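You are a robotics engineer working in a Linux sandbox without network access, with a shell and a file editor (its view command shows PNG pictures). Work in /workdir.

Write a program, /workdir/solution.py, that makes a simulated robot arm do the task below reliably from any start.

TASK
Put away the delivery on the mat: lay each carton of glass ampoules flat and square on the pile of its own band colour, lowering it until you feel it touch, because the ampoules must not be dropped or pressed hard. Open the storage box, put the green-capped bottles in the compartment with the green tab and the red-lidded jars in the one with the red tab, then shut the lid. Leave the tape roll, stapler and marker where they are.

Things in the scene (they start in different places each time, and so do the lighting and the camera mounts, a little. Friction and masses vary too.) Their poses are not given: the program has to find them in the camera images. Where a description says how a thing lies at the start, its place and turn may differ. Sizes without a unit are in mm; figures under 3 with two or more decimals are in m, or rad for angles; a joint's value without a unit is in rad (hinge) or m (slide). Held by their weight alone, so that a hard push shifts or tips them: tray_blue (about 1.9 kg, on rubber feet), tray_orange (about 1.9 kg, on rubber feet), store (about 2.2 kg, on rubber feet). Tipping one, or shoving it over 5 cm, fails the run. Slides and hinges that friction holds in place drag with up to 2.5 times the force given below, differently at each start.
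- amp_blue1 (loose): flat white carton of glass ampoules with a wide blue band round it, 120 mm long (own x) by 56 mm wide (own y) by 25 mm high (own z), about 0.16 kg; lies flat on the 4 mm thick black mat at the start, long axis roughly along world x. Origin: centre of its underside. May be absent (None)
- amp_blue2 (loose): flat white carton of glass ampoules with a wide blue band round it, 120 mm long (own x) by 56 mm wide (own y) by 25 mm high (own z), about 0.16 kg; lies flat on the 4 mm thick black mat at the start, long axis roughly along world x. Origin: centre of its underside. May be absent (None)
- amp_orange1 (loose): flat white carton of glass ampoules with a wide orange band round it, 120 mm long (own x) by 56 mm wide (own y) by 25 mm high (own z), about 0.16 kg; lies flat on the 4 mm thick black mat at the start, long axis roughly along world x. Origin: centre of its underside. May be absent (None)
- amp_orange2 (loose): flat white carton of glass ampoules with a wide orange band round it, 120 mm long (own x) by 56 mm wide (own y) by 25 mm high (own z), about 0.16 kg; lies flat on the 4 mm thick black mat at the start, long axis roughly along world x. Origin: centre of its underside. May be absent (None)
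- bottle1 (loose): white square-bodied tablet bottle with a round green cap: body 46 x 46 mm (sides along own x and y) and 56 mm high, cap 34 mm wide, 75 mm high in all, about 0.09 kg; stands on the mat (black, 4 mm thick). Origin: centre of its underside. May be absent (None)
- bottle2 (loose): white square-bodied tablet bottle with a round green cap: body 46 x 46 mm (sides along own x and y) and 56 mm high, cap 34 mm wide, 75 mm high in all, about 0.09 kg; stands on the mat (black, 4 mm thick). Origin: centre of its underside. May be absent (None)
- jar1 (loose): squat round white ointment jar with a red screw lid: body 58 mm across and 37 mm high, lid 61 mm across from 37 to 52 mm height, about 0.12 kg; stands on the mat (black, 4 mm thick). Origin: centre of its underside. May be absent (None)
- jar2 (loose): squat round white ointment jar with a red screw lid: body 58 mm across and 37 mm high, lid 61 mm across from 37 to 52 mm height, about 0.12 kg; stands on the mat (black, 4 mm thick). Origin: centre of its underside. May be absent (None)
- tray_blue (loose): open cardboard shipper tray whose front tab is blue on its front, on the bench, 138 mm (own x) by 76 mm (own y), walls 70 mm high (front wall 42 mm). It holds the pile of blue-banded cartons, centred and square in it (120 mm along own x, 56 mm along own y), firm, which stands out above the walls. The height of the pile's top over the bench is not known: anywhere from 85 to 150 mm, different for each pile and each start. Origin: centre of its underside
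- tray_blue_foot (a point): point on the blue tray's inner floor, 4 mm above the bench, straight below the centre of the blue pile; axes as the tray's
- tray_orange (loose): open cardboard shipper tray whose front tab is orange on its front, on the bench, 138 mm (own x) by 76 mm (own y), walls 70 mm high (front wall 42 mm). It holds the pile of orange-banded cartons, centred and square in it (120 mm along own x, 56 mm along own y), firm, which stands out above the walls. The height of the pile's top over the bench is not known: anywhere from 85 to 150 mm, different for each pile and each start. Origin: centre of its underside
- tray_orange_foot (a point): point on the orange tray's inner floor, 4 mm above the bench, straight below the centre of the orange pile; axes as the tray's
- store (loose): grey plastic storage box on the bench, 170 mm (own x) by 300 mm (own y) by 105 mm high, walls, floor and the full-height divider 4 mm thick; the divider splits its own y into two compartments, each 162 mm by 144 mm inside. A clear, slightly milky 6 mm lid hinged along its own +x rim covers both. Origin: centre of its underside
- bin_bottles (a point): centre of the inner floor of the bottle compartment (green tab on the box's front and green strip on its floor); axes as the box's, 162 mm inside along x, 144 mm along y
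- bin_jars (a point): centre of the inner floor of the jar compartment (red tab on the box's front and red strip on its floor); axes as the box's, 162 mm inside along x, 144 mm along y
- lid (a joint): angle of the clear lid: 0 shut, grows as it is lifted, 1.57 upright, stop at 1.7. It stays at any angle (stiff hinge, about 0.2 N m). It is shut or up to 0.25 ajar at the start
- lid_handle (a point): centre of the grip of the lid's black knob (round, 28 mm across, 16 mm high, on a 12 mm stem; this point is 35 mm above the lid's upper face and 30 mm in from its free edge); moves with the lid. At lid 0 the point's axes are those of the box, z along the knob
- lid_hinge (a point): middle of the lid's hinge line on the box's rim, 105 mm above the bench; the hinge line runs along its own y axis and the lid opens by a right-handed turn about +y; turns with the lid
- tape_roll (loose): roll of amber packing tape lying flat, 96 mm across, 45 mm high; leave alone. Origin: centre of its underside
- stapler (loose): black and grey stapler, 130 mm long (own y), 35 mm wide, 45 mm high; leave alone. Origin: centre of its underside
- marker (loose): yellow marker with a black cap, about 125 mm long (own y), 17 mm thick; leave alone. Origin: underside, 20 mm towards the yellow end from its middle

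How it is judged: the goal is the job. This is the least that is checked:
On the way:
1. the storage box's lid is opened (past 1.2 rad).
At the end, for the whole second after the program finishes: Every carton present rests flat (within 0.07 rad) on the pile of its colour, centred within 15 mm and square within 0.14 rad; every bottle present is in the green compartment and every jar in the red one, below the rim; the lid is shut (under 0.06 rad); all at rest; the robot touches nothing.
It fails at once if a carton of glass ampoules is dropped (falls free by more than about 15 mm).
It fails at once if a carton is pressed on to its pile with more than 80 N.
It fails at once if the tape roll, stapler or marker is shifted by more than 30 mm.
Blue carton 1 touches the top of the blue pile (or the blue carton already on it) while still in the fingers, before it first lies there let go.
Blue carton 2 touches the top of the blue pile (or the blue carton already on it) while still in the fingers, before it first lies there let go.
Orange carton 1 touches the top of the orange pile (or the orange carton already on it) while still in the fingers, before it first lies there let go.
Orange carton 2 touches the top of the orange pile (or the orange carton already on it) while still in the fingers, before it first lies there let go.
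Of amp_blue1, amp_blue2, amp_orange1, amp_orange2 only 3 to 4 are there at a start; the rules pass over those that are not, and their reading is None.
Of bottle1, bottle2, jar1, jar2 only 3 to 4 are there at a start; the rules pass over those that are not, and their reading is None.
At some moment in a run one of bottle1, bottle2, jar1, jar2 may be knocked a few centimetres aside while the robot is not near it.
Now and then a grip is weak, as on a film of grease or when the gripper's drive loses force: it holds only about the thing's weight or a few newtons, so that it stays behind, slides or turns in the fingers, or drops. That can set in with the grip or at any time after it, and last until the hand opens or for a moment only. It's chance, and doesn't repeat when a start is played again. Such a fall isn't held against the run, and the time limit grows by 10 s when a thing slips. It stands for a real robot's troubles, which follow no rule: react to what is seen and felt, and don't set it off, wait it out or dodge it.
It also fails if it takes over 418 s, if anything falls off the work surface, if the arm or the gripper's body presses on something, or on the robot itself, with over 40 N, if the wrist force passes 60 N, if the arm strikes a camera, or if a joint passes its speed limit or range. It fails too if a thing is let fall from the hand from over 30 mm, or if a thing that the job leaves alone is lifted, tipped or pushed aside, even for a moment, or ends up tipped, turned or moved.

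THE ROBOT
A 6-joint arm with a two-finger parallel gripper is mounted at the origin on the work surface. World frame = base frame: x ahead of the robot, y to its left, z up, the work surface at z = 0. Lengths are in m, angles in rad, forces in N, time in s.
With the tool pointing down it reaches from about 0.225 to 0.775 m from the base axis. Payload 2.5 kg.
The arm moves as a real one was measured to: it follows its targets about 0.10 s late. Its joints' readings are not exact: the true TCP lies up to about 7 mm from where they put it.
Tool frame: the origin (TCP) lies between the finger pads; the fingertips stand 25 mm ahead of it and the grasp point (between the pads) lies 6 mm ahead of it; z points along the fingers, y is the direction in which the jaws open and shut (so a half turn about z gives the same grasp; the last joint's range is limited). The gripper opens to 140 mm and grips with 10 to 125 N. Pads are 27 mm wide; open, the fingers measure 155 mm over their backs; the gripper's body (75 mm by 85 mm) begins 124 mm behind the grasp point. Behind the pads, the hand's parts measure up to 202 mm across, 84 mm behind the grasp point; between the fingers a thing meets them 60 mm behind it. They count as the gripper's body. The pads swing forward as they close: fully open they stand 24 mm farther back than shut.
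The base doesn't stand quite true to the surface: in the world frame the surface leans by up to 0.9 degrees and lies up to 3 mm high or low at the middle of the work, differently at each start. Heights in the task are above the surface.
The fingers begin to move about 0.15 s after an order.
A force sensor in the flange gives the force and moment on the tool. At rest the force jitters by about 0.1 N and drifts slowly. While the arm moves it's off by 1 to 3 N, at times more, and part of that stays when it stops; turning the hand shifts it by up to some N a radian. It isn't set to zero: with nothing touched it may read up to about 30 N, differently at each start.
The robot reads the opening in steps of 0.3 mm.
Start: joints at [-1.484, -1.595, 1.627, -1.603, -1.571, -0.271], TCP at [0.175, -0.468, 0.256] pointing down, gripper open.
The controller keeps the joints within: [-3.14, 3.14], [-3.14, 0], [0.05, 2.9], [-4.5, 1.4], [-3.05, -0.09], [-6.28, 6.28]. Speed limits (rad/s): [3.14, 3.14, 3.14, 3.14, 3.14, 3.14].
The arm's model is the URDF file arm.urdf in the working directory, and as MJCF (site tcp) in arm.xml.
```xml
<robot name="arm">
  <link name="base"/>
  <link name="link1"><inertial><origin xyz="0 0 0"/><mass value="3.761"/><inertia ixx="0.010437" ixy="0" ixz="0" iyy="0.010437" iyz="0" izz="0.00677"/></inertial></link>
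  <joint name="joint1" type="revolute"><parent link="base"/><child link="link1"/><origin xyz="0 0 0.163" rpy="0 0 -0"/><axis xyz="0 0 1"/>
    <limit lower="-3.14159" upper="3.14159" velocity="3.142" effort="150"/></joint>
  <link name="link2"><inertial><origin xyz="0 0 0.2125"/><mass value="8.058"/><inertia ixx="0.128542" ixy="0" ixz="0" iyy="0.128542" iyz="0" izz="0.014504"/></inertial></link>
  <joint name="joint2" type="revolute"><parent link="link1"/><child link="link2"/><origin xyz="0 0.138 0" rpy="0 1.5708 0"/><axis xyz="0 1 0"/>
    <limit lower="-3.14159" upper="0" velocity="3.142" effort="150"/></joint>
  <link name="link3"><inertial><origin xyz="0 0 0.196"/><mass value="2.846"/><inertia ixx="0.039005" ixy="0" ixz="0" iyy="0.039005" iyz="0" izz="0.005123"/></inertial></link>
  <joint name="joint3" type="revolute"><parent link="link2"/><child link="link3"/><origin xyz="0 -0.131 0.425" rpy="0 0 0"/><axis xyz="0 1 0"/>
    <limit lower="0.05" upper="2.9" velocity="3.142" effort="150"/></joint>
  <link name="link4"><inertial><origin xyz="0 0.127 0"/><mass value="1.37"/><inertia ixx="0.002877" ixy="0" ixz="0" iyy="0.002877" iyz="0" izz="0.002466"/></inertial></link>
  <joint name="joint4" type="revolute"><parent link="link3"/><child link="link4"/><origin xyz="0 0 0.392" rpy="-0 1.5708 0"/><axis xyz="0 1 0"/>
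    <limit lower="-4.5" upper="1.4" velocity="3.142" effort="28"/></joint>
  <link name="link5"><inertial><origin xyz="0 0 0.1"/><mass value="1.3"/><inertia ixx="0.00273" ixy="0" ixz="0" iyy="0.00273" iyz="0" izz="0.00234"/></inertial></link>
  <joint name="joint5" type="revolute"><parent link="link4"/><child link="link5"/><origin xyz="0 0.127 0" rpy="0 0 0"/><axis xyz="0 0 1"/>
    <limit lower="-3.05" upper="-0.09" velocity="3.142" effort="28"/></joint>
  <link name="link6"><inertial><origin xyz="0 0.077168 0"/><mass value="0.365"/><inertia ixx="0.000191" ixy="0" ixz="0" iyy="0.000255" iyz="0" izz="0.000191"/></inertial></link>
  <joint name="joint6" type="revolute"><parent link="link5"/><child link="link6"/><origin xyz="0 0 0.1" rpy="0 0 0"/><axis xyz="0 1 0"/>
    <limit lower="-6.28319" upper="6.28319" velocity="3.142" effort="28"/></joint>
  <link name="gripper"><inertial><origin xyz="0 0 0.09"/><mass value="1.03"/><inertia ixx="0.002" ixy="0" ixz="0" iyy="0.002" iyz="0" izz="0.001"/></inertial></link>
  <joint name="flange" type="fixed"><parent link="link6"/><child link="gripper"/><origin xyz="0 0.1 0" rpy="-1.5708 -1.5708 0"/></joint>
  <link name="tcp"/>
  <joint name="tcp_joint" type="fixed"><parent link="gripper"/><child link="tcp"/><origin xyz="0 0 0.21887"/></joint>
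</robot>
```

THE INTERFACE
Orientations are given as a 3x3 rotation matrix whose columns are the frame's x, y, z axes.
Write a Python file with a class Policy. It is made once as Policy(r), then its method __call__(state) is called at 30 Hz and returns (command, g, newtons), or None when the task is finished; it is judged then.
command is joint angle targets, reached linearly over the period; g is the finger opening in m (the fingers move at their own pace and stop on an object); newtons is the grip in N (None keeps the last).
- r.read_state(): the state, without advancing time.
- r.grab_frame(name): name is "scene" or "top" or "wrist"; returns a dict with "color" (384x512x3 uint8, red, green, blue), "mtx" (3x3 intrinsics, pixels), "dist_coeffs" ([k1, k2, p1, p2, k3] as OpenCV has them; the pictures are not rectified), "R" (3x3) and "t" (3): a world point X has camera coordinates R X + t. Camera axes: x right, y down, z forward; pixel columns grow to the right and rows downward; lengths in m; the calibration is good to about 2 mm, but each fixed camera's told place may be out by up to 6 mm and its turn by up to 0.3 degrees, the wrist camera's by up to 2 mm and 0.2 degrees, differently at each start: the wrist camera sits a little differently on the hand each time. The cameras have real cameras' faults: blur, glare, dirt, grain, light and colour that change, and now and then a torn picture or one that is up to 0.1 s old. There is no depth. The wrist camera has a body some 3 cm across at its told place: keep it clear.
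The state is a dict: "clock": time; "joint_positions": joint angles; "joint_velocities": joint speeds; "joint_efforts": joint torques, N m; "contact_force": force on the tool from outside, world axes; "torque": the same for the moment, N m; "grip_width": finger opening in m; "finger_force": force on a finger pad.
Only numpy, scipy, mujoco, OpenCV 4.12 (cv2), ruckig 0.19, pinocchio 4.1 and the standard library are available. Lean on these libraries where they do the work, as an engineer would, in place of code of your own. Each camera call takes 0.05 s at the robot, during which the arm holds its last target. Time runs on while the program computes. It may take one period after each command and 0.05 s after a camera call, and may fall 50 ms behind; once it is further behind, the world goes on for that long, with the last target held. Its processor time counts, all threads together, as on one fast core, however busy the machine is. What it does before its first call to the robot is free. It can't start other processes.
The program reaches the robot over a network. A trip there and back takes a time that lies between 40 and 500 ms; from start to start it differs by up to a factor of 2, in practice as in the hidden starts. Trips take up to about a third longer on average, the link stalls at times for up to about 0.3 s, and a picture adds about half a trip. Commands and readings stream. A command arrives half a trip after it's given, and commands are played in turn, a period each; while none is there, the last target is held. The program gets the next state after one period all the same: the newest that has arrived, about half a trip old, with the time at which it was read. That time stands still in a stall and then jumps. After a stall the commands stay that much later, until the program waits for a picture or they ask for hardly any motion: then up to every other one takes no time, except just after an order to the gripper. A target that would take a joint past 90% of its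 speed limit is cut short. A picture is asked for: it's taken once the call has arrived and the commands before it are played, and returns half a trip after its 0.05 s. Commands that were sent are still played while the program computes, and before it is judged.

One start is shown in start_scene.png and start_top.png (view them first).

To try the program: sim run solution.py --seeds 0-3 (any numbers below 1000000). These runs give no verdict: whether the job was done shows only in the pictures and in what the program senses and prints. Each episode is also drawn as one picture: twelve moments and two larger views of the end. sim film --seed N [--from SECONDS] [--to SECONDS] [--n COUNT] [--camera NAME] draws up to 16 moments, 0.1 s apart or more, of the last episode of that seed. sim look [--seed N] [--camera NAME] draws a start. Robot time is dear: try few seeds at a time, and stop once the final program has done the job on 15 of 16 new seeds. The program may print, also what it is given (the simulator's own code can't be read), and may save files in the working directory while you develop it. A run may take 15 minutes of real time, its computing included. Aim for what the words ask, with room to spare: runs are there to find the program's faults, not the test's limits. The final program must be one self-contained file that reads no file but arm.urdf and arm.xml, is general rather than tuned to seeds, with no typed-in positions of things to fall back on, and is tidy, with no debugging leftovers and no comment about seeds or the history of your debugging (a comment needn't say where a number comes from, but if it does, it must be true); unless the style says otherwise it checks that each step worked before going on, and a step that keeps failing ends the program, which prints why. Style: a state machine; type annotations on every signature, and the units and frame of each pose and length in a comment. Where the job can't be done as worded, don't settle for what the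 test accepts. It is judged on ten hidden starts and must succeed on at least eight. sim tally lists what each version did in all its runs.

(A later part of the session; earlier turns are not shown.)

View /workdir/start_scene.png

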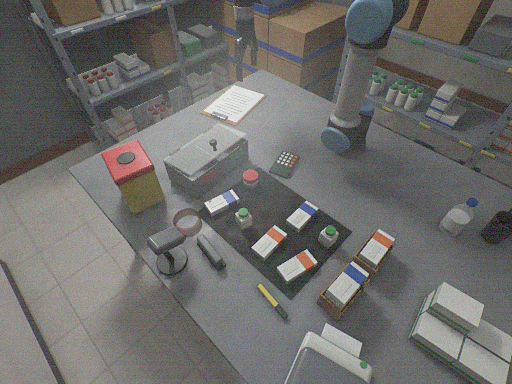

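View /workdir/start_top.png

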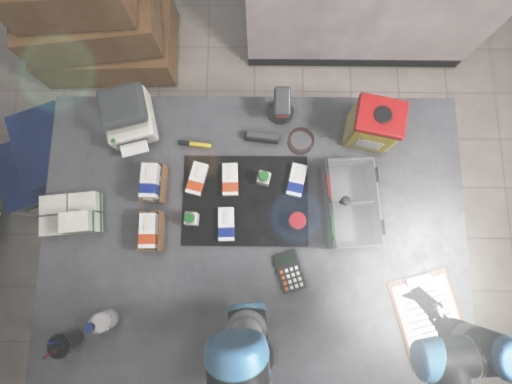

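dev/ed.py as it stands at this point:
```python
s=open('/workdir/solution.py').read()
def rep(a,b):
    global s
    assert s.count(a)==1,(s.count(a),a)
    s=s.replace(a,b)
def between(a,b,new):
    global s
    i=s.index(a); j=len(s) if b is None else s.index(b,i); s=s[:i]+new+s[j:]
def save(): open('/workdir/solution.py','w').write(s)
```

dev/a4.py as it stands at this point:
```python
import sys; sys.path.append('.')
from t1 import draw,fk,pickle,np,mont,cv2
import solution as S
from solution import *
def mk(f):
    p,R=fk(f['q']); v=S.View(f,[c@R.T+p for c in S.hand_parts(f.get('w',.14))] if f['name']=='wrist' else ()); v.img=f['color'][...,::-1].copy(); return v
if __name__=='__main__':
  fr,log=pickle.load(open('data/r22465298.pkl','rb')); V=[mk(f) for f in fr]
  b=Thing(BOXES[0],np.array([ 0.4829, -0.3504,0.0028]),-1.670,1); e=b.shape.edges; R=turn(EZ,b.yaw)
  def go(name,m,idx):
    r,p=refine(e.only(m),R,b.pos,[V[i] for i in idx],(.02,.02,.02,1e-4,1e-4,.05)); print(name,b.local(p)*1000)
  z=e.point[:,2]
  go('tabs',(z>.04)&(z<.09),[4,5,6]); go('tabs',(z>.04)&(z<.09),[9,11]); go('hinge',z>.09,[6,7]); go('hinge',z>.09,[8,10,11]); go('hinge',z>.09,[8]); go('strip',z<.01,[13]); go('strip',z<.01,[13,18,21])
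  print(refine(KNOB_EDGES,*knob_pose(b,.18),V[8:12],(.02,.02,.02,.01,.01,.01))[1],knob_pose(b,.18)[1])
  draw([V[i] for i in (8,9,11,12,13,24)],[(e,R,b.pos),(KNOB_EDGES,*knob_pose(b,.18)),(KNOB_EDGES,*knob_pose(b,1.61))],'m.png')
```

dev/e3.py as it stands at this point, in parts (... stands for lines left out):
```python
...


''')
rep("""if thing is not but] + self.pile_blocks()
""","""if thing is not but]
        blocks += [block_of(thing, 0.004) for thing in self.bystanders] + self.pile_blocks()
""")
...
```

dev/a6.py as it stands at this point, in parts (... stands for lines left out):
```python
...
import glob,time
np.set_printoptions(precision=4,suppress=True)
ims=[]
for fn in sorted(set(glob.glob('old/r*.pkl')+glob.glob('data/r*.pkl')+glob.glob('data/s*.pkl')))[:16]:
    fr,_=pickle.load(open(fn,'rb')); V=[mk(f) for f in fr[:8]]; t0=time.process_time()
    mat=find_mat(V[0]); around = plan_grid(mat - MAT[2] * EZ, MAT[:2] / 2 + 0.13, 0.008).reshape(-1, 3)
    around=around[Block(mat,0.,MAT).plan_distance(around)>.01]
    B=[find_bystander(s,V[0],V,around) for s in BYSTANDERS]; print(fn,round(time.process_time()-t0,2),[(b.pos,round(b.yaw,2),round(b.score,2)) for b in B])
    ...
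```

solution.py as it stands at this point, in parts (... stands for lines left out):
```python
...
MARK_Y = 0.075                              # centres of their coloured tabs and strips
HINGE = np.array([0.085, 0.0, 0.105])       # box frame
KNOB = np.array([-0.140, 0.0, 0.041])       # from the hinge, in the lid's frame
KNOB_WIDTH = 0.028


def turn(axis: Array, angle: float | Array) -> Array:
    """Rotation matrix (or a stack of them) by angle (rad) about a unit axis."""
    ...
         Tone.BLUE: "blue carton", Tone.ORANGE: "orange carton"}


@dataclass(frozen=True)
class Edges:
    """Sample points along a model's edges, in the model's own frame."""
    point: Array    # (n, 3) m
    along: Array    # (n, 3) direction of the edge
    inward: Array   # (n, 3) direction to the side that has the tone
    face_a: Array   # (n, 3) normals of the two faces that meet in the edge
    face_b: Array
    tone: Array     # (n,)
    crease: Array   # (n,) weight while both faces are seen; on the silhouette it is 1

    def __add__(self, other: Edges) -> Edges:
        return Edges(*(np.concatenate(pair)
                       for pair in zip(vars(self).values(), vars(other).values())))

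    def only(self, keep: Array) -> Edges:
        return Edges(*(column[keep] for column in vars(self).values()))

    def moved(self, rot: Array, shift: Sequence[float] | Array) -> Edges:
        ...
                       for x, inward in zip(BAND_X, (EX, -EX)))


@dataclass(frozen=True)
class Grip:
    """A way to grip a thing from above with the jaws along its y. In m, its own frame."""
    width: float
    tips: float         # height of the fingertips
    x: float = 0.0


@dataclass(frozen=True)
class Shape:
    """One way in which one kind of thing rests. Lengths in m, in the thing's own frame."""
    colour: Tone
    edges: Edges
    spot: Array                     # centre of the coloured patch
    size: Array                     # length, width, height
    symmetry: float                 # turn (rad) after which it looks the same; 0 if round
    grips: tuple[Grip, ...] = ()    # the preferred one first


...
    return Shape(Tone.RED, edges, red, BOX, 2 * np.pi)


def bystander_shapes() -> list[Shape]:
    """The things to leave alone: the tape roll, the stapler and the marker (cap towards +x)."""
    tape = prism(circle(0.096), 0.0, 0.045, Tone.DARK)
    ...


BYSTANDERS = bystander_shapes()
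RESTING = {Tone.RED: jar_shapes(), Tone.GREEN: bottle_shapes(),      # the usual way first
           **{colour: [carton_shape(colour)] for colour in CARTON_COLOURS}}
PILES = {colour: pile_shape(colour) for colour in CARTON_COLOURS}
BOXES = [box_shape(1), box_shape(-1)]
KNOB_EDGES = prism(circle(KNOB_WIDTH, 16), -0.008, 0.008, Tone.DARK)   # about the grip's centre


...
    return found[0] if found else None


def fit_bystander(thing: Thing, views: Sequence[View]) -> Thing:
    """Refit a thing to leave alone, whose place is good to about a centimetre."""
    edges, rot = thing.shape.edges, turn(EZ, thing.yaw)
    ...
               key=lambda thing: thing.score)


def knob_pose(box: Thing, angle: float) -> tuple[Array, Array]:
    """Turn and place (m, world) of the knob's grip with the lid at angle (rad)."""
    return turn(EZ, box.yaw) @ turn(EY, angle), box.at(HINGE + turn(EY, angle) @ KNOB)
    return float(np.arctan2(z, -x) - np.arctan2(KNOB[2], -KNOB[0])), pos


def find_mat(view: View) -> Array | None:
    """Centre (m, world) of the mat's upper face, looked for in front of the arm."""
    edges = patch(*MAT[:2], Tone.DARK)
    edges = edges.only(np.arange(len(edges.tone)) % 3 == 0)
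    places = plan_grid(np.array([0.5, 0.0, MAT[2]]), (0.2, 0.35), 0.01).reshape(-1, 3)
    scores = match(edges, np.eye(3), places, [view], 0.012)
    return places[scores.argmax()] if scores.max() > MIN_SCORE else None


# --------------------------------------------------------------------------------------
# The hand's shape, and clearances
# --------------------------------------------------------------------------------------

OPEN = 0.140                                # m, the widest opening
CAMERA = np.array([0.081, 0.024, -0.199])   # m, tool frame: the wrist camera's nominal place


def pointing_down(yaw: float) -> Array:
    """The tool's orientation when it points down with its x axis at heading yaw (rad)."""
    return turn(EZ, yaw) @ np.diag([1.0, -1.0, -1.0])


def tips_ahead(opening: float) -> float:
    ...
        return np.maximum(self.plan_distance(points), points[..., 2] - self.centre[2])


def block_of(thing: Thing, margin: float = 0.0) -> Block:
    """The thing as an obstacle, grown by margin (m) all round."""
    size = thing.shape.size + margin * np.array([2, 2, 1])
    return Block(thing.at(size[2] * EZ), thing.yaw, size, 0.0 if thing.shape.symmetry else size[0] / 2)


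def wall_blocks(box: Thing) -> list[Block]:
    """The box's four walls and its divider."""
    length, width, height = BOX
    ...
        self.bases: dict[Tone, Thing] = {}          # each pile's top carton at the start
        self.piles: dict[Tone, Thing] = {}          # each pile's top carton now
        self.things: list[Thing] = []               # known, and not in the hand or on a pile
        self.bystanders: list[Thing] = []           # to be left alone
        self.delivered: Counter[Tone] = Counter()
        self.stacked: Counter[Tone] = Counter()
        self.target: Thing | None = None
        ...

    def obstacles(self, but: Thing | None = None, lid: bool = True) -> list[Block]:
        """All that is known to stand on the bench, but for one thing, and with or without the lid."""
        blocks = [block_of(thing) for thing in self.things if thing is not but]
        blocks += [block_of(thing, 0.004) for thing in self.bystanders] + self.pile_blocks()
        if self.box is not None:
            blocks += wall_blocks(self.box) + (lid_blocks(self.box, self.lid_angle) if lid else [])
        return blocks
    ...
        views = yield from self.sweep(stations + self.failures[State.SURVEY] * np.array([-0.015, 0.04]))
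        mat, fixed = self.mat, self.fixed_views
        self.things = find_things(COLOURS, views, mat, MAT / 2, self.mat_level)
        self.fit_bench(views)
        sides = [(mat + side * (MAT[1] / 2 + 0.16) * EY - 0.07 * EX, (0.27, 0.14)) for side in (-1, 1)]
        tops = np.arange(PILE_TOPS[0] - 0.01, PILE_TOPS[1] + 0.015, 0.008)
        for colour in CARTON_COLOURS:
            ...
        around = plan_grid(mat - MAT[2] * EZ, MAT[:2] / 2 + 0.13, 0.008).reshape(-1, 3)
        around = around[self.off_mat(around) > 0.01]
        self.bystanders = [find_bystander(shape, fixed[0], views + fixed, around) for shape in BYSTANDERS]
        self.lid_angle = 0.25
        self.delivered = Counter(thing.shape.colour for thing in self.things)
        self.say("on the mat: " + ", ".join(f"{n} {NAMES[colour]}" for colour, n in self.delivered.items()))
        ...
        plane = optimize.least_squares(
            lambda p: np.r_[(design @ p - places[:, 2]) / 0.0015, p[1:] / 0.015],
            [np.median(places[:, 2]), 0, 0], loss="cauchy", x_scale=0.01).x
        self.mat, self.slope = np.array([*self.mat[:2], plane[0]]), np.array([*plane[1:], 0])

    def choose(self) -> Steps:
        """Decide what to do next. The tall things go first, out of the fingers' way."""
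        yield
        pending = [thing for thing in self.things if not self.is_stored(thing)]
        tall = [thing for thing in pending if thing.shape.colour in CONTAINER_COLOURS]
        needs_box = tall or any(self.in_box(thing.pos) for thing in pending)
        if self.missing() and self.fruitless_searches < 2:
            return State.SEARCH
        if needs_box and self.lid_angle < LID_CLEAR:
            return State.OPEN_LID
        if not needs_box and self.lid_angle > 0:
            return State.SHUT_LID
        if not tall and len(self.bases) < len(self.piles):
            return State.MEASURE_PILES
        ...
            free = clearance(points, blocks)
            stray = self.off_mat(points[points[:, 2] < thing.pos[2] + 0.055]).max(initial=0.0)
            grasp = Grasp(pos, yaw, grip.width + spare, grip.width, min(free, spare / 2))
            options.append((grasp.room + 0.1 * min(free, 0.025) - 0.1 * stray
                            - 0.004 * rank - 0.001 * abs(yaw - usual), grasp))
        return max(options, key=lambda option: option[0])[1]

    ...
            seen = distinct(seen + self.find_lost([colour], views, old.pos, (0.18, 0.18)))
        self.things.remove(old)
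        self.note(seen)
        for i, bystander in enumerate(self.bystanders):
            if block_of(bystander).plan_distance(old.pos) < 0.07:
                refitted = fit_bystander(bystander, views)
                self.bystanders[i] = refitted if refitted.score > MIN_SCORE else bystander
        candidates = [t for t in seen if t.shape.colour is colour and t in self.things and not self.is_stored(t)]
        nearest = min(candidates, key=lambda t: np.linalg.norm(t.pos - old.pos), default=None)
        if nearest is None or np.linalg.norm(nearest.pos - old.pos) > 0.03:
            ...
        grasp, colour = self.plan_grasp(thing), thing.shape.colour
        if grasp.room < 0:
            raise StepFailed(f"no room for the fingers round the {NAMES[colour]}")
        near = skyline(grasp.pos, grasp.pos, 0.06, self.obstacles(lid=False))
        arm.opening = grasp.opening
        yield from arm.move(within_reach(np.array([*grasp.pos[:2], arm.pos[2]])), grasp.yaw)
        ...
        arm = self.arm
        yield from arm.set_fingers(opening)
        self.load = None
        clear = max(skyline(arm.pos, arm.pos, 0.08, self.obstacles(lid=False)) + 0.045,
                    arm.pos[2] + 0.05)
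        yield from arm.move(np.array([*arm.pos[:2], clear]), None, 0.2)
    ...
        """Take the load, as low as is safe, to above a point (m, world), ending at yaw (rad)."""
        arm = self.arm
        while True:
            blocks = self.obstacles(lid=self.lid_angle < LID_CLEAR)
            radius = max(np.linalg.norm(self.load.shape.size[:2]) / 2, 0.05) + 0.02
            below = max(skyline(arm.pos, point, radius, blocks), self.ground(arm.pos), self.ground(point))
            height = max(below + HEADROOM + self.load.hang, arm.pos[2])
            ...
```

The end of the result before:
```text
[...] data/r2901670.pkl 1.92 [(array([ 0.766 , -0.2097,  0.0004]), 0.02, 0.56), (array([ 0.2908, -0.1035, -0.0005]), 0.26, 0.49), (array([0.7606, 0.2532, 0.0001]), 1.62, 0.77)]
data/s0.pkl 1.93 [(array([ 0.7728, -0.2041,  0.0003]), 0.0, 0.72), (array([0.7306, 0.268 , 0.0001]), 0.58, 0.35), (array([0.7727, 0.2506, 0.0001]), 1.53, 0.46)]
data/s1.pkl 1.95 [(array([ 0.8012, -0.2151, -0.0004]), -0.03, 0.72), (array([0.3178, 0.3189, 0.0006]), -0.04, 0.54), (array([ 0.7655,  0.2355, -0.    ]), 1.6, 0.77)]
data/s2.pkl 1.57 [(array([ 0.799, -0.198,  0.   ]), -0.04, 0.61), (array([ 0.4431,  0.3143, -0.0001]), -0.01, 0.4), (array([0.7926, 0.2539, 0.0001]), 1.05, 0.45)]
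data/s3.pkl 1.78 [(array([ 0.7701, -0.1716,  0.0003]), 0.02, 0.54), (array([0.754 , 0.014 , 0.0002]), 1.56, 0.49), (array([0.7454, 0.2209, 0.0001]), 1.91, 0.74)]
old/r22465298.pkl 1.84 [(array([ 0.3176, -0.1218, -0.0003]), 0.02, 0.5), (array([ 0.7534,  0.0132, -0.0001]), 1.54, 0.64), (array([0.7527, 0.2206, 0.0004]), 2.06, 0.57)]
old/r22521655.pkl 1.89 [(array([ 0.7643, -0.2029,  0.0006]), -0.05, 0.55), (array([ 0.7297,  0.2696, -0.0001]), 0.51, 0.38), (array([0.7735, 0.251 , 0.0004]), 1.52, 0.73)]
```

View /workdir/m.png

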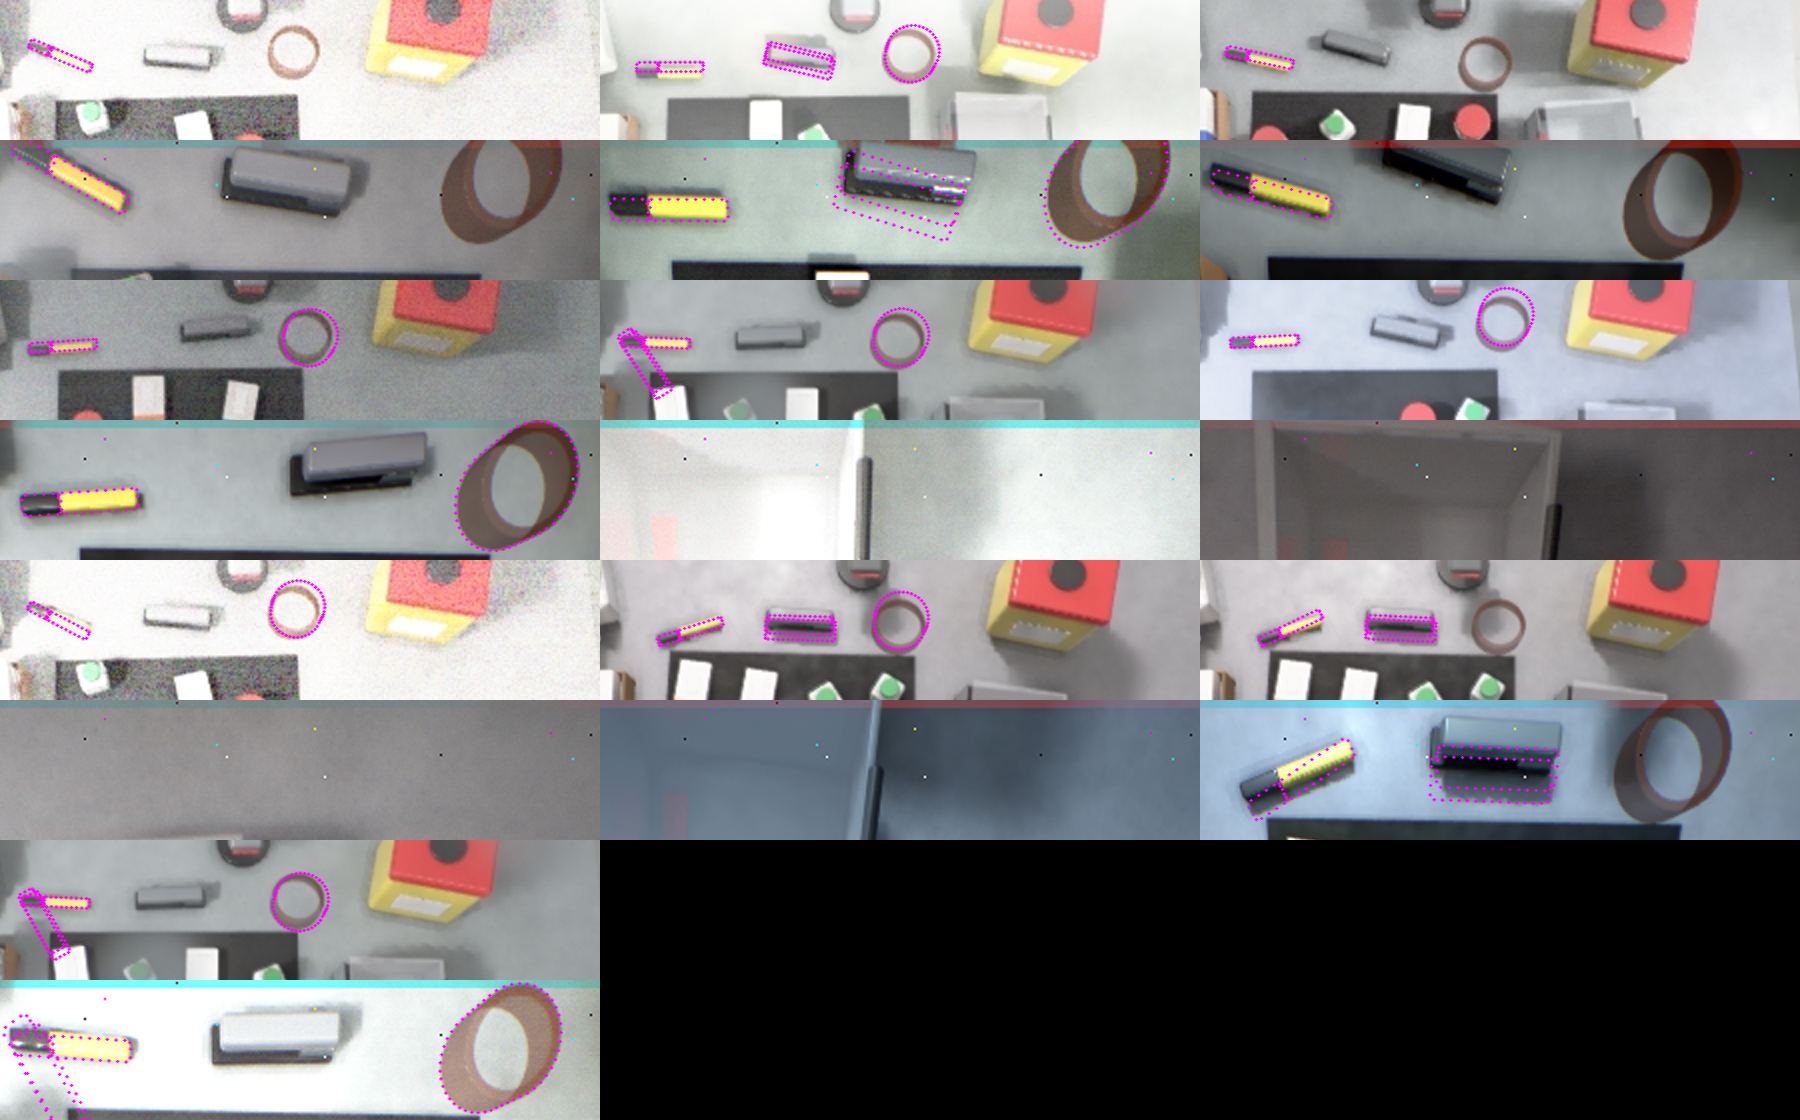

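```bash
cd /workdir; cat > dev/e4.py <<'E'
from ed import *
between("def bystander_shapes","RESTING = {","")
between("def fit_bystander","def knob_pose","")
rep("    grips: tuple[Grip, ...] = ()    # the preferred one first","    grips: tuple[Grip, ...] = ()    # the preferred one first")
between("def find_mat(","# ----",'''def find_mat(view: View) -> Array | None:
    """Centre (m, world) of the mat's upper face, looked for in front of the arm."""
    places = plan_grid(np.array([0.5, 0.0, MAT[2]]), (0.2, 0.35), 0.01).reshape(-1, 3)
    scores = match(MAT_EDGES.only(slice(None, None, 3)), np.eye(3), places, [view], 0.012)
    return places[scores.argmax()] if scores.max() > MIN_SCORE else None


def find_clutter(views: Sequence[View], grid: Array) -> Array:
    """Which cells of a plan grid (m, world) look black or coloured in most of the views."""
    marked, seen = np.zeros((2, *grid.shape[:2]))
    for view in views:
        index = view.index(view.project(grid)[0])
        light = cv2.GaussianBlur(-view.tones[Tone.DARK], (0, 0), 0.7)[index]
        chroma = cv2.GaussianBlur(view.tones[:Tone.LIGHT].max(axis=0), (0, 0), 1.0)[index]
        around = cv2.morphologyEx(light, cv2.MORPH_CLOSE, np.ones((25, 25)))
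        marked += view.clear[index] * ((light < 0.62 * around) | (chroma > 15 + 0.1 * light))
        seen += view.clear[index]
    return marked > 0.45 * seen


''')
rep("KNOB_EDGES = ","MAT_EDGES = patch(*MAT[:2], Tone.DARK)\nKNOB_EDGES = ")
between("def block_of","def wall_blocks",'''@dataclass(frozen=True)
class Clutter(Block):
    """An obstacle of any outline, given as a plan grid of distances about its centre."""
    distances: Array | None = None      # m

    def plan_distance(self, points: Array) -> Array:
        cells = (points - self.centre)[..., :2] / GRID + (np.array(self.distances.shape) - 1) / 2
        return ndimage.map_coordinates(self.distances, cells.reshape(-1, 2).T, order=1,
                                       cval=1.0).reshape(cells.shape[:-1])


def block_of(thing: Thing) -> Block:
    size = thing.shape.size
    return Block(thing.at(size[2] * EZ), thing.yaw, size, 0.0 if thing.shape.symmetry else size[0] / 2)


''')
rep("""if thing is not but]
        blocks += [block_of(thing, 0.004) for thing in self.bystanders] + self.pile_blocks()
""","""if thing is not but] + self.pile_blocks()
""")
rep("        self.bystanders: list[Thing] = []           # to be left alone\n","        self.clutter: Clutter | None = None         # what lies round the mat, to be left alone\n")
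between("        around = plan_grid(mat","        self.lid_angle = 0.25","        self.map_clutter(views + fixed[:1])\n")
between("        for i, bystander in","        candidates = [","")
rep("        self.fit_bench(views)\n","        self.fit_bench(views)\n")
rep("""np.array([*plane[1:], 0])
""",'''np.array([*plane[1:], 0])
        self.mat[:2] = refine(MAT_EDGES, np.eye(3), self.mat, views, (0.02, 0.02, 0.001, 1e-4, 1e-4, 0.01))[1][:2]

    def map_clutter(self, views: Sequence[View]) -> None:
        """Map the tape roll, the stapler, the marker and whatever else lies round the mat."""
        half = MAT[:2] / 2 + 0.16
        grid = plan_grid(self.mat, half, GRID)
        cells = find_clutter(views, grid) & (self.off_mat(grid) > 0.008)
        for thing in self.things:
            cells &= block_of(thing).plan_distance(grid) > 0.015
        cells = ndimage.binary_closing(cells, np.ones((9, 9)))
        distances = ndimage.distance_transform_edt(~cells) - ndimage.distance_transform_edt(cells)
        self.clutter = Clutter(self.mat + (CLUTTER_HEIGHT - MAT[2]) * EZ, 0.0, 2 * half, distances=GRID * distances)
''')
rep("KNOB_WIDTH = 0.028\n","KNOB_WIDTH = 0.028\nCLUTTER_HEIGHT = 0.045                      # the tallest of the things to leave alone\n")
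rep("""            options.append((grasp.room + 0.1 * min(free, 0.025) - 0.1 * stray
                            - 0.004 * rank - 0.001 * abs(yaw - usual), grasp))""","""            options.append((grasp.room + 0.1 * min(free, 0.025) + 0.5 * min(clearance(points, [self.clutter]), 0.02)
                            - 0.1 * stray - 0.004 * rank - 0.001 * abs(yaw - usual), grasp))""")
rep("blocks = self.obstacles(lid=self.lid_angle < LID_CLEAR)\n","blocks = [*self.obstacles(lid=self.lid_angle < LID_CLEAR), self.clutter]\n")
rep("near = skyline(grasp.pos, grasp.pos, 0.06, self.obstacles(lid=False))","near = skyline(grasp.pos, grasp.pos, 0.06, [*self.obstacles(lid=False), self.clutter])")
rep("skyline(arm.pos, arm.pos, 0.08, self.obstacles(lid=False))","skyline(arm.pos, arm.pos, 0.08, [*self.obstacles(lid=False), self.clutter])")
save()
E
cd dev; python e4.py; cd ..; cat > dev/a6.py <<'E'
from a4 import *
import glob,time
np.set_printoptions(precision=4,suppress=True)
ims=[]
class Rb:
    def read_state(s): return dict(joint_positions=np.array([-1.484, -1.595, 1.627, -1.603, -1.571, -0.271]),clock=0)
for fn in sorted(set(glob.glob('old/r*.pkl')+glob.glob('data/r*.pkl')))[:16]:
    fr,_=pickle.load(open(fn,'rb')); V=[mk(f) for f in fr[:8]]; t0=time.process_time()
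    P=Policy(Rb()); P.mat=find_mat(V[0]); P.things=find_things(COLOURS,V[2:],P.mat,MAT/2,P.mat_level); m0=P.mat.copy(); P.fit_bench(V[2:]); P.map_clutter(V[2:]+V[:1]); print(m0,P.mat)
    g=plan_grid(P.mat,MAT[:2]/2+.16,.0012)[::-1,::-1]; p=V[0].project(g)[0].astype('f4')
    im=cv2.remap(cv2.undistort(V[0].img,fr[0]['mtx'],fr[0]['dist_coeffs']),p[...,0],p[...,1],cv2.INTER_CUBIC)
    d=P.clutter.plan_distance(g); im[abs(d)<.002]=(255,0,255); im[abs(P.off_mat(g))<.0007]=(0,255,0); ims.append(im)
cv2.imwrite('m.png',mont(ims,3))
E
python dev/a6.py
```

View /workdir/m.png

```text
[0.55  0.03  0.004] [0.5488 0.0274 0.0023]
[0.54  0.03  0.004] [ 0.5455  0.0267 -0.0015]
[0.54  0.03  0.004] [0.5473 0.0294 0.0034]
[0.55  0.04  0.004] [0.5478 0.0282 0.0043]
[0.54  0.03  0.004] [0.5463 0.0309 0.0065]
[0.55  0.03  0.004] [0.5471 0.0309 0.0069]
```

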